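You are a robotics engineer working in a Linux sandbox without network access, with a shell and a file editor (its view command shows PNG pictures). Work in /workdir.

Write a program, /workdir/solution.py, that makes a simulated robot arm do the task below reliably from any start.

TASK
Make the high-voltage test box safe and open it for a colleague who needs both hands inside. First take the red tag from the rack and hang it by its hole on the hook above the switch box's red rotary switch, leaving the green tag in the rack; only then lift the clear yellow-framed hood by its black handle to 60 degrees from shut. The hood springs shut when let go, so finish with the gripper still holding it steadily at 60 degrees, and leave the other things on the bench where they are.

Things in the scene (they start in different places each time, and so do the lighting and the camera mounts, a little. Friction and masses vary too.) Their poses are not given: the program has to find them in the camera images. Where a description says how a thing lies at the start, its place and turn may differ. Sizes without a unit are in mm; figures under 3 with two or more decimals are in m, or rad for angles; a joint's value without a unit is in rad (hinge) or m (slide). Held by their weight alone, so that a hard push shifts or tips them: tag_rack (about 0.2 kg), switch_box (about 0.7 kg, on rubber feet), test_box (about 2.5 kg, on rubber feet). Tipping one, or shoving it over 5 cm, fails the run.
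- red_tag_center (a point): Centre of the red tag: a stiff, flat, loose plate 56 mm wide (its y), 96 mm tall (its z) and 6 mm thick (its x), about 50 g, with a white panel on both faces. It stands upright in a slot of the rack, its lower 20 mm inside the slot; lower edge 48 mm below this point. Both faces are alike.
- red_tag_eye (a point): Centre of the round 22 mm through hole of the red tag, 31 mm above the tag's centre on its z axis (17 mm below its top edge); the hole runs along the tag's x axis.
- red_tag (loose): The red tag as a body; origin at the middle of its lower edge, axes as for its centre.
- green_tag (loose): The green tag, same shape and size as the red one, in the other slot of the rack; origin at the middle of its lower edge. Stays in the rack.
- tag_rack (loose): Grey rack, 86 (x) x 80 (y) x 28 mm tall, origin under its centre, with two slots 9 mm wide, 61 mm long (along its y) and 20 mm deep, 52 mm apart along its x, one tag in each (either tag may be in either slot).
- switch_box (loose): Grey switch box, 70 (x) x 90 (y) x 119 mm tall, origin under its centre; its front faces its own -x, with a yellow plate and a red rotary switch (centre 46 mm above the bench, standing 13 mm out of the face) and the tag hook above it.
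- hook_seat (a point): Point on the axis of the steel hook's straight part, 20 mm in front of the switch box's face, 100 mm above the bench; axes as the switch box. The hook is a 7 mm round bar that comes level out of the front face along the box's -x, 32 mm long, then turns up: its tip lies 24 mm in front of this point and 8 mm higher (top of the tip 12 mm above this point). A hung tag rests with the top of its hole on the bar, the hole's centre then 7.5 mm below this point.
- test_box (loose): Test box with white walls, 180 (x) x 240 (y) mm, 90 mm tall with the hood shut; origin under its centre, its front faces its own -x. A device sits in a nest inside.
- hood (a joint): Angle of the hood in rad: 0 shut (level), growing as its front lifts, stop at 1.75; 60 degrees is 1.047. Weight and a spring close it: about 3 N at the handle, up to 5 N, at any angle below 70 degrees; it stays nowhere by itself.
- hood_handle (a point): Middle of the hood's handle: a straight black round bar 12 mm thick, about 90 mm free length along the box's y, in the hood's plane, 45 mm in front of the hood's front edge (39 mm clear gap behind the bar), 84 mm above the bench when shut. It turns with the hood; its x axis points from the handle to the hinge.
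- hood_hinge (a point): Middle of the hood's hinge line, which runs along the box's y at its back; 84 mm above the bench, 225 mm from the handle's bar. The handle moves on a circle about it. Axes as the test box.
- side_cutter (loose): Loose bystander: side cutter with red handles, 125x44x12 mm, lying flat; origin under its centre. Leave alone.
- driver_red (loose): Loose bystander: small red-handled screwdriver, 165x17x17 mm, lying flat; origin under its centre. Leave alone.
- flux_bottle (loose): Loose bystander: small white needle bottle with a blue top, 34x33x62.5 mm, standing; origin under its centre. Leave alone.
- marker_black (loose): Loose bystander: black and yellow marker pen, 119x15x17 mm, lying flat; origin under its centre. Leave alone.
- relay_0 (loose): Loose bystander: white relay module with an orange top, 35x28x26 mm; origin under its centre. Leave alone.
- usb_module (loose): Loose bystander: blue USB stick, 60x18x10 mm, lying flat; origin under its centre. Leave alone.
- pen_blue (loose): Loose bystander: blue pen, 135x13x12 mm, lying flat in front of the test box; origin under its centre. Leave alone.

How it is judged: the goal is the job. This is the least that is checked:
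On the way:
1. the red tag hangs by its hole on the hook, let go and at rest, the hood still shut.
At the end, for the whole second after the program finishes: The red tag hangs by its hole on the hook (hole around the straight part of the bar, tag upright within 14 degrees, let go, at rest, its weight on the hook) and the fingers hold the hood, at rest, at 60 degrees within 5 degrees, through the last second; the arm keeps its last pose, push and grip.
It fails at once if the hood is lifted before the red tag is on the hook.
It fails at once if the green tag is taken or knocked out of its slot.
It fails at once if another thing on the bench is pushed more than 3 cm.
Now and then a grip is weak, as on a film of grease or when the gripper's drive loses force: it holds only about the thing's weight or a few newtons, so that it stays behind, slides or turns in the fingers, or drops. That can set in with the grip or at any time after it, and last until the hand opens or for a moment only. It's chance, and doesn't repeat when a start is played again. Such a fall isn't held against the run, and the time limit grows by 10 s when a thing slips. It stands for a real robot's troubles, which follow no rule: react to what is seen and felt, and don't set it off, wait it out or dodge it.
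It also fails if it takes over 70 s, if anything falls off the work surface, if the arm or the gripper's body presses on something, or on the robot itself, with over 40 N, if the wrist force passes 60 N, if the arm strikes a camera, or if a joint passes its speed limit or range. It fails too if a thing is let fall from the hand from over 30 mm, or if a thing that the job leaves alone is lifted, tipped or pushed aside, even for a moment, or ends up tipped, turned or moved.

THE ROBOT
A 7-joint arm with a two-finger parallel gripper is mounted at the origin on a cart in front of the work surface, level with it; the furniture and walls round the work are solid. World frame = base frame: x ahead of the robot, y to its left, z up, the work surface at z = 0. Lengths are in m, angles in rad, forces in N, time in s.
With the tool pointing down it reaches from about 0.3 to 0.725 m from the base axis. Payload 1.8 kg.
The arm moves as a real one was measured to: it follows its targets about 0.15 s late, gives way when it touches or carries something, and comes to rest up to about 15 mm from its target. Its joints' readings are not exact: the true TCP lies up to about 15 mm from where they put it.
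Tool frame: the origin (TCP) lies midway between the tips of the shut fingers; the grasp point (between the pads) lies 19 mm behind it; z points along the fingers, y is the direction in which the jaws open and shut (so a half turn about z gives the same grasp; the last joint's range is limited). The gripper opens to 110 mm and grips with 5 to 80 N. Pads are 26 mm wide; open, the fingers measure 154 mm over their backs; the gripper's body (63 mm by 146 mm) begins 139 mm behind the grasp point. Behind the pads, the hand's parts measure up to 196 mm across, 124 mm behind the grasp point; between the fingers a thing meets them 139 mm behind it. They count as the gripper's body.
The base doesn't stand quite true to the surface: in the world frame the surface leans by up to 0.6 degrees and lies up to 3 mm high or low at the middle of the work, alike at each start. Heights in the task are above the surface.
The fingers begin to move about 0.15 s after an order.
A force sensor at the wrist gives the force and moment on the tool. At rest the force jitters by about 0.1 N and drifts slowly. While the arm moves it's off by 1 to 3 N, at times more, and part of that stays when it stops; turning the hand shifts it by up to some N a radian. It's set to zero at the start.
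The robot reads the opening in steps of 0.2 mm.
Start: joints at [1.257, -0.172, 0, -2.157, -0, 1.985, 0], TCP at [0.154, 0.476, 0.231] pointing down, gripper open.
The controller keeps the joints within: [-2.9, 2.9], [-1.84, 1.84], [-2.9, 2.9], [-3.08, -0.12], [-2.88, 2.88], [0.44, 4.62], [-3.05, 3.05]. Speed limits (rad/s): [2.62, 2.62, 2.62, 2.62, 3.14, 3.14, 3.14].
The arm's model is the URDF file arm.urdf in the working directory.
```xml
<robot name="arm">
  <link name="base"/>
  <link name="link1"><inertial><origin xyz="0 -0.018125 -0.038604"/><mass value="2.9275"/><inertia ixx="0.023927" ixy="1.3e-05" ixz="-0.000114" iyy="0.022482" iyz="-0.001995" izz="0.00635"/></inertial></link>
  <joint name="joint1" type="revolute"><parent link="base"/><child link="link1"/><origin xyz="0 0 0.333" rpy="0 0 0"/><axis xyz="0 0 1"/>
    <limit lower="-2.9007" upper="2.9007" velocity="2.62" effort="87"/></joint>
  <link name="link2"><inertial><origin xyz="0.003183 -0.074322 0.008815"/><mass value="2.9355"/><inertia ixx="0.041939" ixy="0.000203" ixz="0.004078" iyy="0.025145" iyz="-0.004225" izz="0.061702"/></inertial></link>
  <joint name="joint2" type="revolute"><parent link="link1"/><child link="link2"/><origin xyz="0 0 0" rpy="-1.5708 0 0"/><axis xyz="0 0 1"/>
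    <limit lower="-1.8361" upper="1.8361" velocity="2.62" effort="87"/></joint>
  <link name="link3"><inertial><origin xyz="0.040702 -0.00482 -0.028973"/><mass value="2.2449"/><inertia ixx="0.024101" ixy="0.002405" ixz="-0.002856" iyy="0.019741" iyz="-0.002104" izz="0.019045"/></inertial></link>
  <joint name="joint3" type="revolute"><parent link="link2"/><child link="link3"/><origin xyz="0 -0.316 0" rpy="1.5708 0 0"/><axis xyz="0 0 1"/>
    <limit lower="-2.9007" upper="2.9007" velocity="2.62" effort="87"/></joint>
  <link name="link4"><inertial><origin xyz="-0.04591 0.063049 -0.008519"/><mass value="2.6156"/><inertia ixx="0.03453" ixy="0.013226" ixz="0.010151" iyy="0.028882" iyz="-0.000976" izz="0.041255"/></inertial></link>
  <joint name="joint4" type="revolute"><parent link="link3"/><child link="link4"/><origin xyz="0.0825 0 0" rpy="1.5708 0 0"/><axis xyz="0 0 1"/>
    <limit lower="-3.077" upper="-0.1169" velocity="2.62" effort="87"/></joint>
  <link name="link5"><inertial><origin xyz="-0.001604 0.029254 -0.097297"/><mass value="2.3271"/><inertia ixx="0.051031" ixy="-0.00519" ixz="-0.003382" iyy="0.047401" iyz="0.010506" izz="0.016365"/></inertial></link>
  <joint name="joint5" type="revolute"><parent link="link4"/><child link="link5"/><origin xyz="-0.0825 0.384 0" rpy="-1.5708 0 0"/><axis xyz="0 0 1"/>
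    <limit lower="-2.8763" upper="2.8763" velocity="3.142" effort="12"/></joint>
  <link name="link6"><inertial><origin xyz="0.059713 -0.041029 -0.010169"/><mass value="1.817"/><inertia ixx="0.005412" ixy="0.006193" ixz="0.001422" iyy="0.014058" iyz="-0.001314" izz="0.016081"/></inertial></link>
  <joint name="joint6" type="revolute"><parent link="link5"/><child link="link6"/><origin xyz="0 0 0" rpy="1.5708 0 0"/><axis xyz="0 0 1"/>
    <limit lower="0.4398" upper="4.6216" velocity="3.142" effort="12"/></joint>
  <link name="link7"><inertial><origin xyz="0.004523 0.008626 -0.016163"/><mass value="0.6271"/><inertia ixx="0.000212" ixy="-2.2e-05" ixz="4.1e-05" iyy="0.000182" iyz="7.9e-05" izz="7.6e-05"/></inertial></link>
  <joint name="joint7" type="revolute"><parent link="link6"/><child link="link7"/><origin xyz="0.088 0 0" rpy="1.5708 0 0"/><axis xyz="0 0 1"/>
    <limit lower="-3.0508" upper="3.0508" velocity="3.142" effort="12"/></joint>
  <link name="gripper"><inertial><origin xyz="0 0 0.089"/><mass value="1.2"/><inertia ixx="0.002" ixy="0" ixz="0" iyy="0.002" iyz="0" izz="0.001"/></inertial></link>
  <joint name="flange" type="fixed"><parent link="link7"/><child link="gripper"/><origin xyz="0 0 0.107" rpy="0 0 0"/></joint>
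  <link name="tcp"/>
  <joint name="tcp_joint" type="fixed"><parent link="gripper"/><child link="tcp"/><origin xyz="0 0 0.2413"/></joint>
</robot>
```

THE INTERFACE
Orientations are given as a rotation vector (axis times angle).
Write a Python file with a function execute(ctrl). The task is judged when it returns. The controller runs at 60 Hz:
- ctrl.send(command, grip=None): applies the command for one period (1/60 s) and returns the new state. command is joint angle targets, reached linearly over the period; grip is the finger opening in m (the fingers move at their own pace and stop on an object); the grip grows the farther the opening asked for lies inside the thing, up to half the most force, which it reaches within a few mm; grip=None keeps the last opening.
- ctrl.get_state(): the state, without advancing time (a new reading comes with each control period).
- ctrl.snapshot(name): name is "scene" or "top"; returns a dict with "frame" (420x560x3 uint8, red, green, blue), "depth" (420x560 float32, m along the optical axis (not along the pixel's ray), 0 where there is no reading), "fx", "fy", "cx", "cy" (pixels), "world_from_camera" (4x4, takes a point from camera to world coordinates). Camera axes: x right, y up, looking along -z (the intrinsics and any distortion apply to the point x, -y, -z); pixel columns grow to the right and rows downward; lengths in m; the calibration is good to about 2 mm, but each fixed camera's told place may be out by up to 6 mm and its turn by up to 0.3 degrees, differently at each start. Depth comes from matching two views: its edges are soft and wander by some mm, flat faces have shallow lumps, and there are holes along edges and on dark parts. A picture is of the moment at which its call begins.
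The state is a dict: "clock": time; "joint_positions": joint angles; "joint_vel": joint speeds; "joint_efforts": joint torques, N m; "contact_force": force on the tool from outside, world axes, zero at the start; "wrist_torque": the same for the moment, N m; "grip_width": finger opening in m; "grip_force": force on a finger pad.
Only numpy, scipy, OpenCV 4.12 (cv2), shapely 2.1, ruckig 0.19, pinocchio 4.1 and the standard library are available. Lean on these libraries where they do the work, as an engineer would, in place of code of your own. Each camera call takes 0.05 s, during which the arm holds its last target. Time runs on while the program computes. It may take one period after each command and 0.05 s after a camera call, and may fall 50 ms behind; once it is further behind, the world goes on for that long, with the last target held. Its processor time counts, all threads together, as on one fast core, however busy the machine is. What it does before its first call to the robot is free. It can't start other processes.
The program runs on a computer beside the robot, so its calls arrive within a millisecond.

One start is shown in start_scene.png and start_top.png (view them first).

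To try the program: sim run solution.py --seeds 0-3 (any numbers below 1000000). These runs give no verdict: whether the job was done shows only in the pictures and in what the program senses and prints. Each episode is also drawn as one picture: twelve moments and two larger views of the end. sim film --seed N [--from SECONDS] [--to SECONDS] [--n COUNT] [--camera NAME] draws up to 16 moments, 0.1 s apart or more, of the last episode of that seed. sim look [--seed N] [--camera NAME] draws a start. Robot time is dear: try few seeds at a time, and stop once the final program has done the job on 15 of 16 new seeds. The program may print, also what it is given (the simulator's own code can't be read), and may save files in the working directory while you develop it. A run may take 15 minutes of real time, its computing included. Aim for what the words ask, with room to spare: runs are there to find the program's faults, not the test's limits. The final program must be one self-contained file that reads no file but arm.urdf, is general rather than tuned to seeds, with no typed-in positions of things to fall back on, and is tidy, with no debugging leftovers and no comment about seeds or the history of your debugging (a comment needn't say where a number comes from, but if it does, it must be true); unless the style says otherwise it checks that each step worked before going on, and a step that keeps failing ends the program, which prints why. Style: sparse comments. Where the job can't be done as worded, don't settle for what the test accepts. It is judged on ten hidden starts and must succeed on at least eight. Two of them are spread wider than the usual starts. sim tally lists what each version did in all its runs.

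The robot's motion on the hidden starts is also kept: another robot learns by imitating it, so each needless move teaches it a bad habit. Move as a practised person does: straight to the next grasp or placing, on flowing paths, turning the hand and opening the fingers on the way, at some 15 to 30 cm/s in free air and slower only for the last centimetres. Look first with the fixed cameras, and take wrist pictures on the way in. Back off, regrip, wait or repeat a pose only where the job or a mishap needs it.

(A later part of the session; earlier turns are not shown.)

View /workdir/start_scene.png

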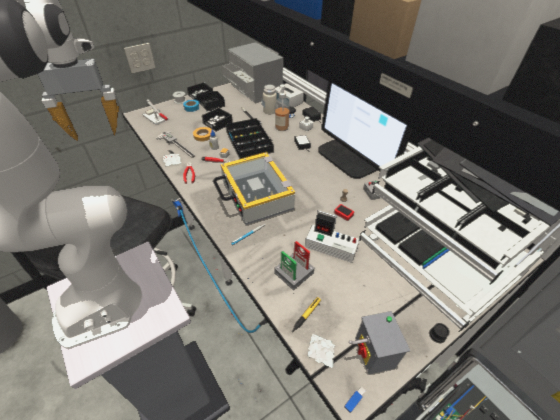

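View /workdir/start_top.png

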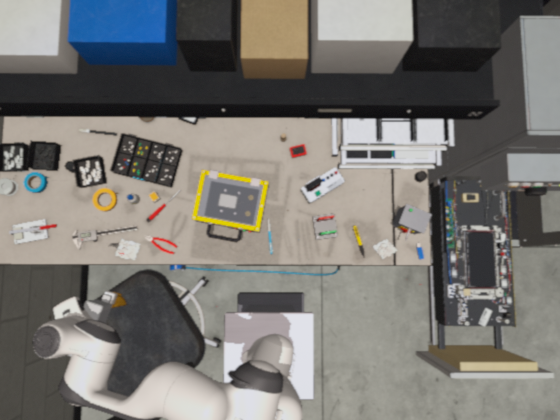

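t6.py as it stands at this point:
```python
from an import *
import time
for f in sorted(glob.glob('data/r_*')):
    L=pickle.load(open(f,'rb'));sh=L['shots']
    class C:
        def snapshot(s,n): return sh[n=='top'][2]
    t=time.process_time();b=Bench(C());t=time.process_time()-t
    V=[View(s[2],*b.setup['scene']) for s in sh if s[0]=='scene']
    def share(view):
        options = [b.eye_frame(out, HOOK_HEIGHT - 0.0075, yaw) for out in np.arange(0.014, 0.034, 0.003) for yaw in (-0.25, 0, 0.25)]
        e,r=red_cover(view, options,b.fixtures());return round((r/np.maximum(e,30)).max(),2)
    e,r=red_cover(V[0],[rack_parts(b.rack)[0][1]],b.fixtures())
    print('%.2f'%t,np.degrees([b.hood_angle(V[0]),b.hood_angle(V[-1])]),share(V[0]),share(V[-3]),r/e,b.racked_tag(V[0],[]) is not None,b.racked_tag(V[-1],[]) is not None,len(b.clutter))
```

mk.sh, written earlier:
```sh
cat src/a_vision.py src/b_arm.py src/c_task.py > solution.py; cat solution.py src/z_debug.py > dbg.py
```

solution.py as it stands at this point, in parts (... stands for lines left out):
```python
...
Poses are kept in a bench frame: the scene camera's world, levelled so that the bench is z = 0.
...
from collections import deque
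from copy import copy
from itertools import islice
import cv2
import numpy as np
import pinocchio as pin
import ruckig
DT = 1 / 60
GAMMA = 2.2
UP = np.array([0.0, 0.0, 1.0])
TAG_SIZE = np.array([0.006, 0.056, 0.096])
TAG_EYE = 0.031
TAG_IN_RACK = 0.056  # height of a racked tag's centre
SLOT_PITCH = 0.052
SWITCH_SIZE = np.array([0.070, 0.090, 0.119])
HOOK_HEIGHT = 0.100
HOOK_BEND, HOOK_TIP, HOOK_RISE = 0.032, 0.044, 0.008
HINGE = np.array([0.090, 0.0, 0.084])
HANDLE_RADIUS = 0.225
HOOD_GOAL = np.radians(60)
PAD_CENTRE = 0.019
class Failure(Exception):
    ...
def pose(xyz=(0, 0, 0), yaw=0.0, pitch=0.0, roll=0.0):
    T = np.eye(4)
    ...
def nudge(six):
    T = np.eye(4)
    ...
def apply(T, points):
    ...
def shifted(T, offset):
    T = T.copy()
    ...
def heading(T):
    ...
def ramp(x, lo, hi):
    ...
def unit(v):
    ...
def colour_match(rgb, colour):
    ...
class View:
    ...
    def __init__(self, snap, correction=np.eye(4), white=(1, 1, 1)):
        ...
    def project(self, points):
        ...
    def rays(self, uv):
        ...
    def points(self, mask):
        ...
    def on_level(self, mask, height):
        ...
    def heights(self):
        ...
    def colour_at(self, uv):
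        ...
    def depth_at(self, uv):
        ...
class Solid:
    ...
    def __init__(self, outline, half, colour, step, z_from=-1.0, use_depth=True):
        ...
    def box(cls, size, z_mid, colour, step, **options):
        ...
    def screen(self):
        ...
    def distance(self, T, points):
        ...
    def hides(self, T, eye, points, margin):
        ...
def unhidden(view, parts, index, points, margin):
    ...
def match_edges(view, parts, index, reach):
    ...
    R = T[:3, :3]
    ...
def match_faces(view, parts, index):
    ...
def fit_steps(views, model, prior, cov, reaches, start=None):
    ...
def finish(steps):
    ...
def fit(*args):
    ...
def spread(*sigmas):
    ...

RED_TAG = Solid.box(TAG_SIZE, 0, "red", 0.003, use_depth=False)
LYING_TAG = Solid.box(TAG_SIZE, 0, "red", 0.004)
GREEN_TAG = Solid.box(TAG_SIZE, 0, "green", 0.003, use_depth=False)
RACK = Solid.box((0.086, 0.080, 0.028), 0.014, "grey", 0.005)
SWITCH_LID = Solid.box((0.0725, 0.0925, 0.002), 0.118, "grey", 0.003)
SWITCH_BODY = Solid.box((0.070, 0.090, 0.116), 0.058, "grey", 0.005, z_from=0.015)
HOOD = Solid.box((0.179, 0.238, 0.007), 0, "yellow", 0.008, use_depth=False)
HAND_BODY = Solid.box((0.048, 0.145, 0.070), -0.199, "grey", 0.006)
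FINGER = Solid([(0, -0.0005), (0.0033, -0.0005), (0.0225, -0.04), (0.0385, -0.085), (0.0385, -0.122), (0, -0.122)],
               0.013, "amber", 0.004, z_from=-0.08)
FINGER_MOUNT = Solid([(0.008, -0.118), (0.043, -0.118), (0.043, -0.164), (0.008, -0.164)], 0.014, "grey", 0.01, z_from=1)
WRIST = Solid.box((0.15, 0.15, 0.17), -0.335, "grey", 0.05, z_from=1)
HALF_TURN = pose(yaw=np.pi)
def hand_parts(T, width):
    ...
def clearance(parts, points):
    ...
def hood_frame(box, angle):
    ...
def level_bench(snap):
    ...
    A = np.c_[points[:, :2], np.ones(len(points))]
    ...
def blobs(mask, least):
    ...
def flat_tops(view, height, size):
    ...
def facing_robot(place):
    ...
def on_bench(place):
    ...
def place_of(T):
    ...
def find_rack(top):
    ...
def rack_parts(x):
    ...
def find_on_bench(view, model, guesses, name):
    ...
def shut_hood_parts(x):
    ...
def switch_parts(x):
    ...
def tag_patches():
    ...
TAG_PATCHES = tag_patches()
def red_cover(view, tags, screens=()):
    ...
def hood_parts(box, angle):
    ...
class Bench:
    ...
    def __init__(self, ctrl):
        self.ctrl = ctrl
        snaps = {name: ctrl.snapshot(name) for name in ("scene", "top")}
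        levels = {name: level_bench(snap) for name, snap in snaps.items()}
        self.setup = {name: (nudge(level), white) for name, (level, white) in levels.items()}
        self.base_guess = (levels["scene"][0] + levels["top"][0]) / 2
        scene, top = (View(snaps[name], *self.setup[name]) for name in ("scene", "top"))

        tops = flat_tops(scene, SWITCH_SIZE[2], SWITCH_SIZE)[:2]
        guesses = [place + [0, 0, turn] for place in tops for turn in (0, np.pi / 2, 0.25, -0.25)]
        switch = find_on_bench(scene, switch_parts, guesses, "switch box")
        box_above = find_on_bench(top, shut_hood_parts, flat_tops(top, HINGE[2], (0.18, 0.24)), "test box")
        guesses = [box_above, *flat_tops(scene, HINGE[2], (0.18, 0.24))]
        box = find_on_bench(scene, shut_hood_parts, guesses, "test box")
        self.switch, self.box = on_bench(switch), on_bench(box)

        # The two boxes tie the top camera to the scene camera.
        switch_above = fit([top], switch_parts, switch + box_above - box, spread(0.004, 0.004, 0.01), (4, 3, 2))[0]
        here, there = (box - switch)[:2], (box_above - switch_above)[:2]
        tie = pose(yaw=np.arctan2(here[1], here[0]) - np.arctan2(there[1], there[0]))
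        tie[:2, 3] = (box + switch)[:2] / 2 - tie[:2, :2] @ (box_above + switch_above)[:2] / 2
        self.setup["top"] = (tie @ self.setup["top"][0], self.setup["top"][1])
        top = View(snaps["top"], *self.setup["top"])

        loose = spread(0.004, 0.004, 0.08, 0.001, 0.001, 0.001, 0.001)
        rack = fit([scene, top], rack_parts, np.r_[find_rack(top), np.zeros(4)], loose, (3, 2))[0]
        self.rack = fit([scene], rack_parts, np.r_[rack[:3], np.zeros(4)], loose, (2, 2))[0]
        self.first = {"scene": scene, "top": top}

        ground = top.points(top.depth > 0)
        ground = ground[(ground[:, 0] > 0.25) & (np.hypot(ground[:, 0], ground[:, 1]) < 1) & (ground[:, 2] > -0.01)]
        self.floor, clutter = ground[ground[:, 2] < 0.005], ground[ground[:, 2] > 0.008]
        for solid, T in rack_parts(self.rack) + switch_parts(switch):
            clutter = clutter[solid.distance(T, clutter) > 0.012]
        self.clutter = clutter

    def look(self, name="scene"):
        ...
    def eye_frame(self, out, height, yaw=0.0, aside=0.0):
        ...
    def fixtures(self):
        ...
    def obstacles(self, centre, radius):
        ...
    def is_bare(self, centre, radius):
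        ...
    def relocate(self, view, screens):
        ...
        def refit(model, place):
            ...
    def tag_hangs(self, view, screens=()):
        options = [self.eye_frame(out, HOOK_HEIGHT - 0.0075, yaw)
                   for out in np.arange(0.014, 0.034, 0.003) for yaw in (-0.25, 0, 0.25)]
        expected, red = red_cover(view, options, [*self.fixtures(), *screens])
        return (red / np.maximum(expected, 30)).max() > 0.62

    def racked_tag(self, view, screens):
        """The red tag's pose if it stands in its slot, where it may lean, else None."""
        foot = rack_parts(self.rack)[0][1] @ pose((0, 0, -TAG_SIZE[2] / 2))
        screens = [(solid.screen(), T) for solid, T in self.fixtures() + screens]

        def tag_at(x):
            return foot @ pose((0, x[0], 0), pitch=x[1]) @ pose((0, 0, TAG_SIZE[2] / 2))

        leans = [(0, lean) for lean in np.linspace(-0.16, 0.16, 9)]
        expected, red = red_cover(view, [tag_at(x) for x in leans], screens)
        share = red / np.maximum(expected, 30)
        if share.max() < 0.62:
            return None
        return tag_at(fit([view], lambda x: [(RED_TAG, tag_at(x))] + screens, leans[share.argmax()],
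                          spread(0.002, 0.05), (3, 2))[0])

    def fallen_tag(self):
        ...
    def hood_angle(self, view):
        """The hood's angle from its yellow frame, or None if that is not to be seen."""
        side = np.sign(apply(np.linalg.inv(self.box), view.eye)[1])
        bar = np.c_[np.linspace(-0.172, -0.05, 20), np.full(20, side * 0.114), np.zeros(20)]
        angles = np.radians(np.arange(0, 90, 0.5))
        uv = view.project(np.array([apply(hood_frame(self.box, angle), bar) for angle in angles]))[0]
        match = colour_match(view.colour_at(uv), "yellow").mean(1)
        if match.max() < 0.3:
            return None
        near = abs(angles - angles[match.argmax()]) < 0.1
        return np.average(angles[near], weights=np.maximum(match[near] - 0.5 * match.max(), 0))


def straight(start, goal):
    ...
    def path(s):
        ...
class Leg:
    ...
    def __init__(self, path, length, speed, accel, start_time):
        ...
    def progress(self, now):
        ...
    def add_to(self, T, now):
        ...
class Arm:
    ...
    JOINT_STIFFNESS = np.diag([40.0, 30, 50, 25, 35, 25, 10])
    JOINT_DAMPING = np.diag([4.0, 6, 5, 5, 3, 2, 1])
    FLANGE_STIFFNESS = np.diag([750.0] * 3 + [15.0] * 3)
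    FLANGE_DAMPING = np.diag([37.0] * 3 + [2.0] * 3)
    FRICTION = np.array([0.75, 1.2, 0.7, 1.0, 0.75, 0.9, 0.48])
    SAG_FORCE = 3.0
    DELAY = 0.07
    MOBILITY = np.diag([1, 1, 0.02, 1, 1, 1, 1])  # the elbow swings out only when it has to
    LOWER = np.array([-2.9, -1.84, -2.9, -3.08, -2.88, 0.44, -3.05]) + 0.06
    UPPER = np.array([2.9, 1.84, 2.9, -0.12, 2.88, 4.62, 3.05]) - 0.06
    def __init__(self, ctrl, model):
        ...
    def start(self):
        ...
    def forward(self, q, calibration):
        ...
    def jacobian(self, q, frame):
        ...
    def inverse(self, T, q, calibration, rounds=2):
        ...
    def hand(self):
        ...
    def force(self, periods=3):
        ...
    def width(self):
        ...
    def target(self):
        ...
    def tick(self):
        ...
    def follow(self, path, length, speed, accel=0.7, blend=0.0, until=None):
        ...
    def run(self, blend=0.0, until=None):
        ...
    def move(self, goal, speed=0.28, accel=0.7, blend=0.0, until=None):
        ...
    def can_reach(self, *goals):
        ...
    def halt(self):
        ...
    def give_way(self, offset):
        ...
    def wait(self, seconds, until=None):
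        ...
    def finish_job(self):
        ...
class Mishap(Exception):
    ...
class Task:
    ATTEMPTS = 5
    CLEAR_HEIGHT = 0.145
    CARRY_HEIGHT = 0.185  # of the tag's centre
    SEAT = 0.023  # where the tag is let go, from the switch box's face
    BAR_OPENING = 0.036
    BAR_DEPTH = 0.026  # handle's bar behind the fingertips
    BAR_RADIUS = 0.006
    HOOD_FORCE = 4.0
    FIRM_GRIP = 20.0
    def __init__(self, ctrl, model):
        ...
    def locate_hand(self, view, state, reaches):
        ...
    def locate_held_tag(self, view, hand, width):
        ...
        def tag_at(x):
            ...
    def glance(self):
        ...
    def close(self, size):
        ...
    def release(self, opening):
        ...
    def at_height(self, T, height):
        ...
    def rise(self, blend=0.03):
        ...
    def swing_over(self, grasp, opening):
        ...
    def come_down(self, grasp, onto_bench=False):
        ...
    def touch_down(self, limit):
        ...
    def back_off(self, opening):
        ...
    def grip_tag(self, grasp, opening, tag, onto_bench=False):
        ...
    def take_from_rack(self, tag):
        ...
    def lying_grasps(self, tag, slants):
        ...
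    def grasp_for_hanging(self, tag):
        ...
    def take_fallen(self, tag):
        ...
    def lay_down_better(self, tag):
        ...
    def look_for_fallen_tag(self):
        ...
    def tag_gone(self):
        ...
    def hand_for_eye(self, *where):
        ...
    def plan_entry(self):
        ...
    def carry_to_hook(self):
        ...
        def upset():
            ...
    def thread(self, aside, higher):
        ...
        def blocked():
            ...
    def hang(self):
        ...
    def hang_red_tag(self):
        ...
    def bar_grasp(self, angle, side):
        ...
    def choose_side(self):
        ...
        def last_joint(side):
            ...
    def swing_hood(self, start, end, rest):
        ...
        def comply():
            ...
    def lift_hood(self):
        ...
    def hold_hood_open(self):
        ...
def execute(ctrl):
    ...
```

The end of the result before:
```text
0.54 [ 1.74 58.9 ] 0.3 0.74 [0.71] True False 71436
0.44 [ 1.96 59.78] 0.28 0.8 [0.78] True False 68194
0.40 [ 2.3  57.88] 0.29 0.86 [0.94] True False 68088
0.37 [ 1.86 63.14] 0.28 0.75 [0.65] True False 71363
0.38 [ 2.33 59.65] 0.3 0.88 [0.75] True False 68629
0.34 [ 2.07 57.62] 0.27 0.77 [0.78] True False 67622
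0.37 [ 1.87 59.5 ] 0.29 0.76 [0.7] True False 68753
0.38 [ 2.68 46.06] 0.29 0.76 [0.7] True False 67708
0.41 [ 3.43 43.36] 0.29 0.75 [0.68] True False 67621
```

```bash
cd /workdir; python - <<'E'
s=open('src/a_vision.py').read()
a=s.index("        side = np.sign(apply(np.linalg.inv(self.box), view.eye)[1])")
s=s[:a]+'''        frame = [(x, y, 0) for x in np.linspace(-0.174, -0.03, 20) for y in (-0.114, 0.114)]
        frame += [(-0.174, side * y, 0) for y in np.linspace(0.065, 0.11, 8) for side in (-1, 1)]
        angles = np.radians(np.arange(0, 90, 0.5))
        uv = view.project(np.array([apply(hood_frame(self.box, angle), frame) for angle in angles]))[0]
        match = colour_match(view.colour_at(uv), "yellow").mean(1)
        if match.max() < 0.3:
            return None
        near = abs(angles - angles[match.argmax()]) < 0.07
        rough = np.average(angles[near], weights=np.maximum(match[near] - 0.7 * match.max(), 0))
        return fit([view], lambda x: hood_parts(self.box, x[0]), [rough], spread(0.02), (2, 2))[0][0]
'''
s=s.replace("max() > 0.62","max() > 0.5").replace("share.max() < 0.62","share.max() < 0.5")
s=s.replace("< 1) & (ground[:, 2] > -0.01)]","< 1)]\n        ground = ground[(ground[:, 2] > -0.01) & (ground[:, 2] < 0.4)]")
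s=s.replace("HOOD = Solid.box((0.179, 0.238, 0.007)","HOOD = Solid.box((0.179, 0.238, 0.008)")
open('src/a_vision.py','w').write(s)
E
sh mk.sh; export OMP_NUM_THREADS=1 OPENBLAS_NUM_THREADS=1; python t6.py; sed 's/return fit(\[view\], lambda x: hood_parts.*/return np.array([rough, np.radians(match.max())])/' -i solution.py; python t6.py | grep -A1 '^0'|cut -c1-24; sh mk.sh
```

```text
0.43 [ 0.29 60.22] 0.3 0.74 [0.71] True False 19802
0.38 [ 0.18 59.03] 0.28 0.8 [0.78] True False 18277
0.27 [ 0.31 60.3 ] 0.29 0.86 [0.94] True False 18719
0.31 [ 0.1  59.52] 0.28 0.75 [0.65] True False 18445
0.35 [ 0.23 59.98] 0.3 0.88 [0.75] True False 18673
0.35 [ 0.22 60.79] 0.27 0.77 [0.78] True False 18816
0.36 [ 0.22 59.15] 0.29 0.76 [0.48] False False 19335
0.35 [ 0.14 59.8 ] 0.29 0.76 [0.7] True False 19135
0.32 [ 0.3  60.19] 0.29 0.75 [0.68] True False 18807
0.39 [[ 0.86  0.93]
 [59.02  0.41]] 0.3 0.74
0.27 [[ 0.95  0.89]
 [60.11  0.75]] 0.28 0.8
0.34 [[ 1.65  0.97]
 [59.52  0.86]] 0.29 0.8
0.33 [[ 1.01  0.9 ]
 [60.42  0.49]] 0.28 0.7
0.36 [[ 1.06  0.91]
 [59.29  0.95]] 0.3 0.88
0.33 [[ 1.48  0.91]
 [60.    0.58]] 0.27 0.7
0.35 [[ 1.07  0.95]
 [59.35  0.65]] 0.29 0.7
0.36 [[ 1.1   0.91]
 [59.3   0.6 ]] 0.29 0.7
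0.33 [[ 1.31  0.92]
 [60.16  0.57]] 0.29 0.7
```

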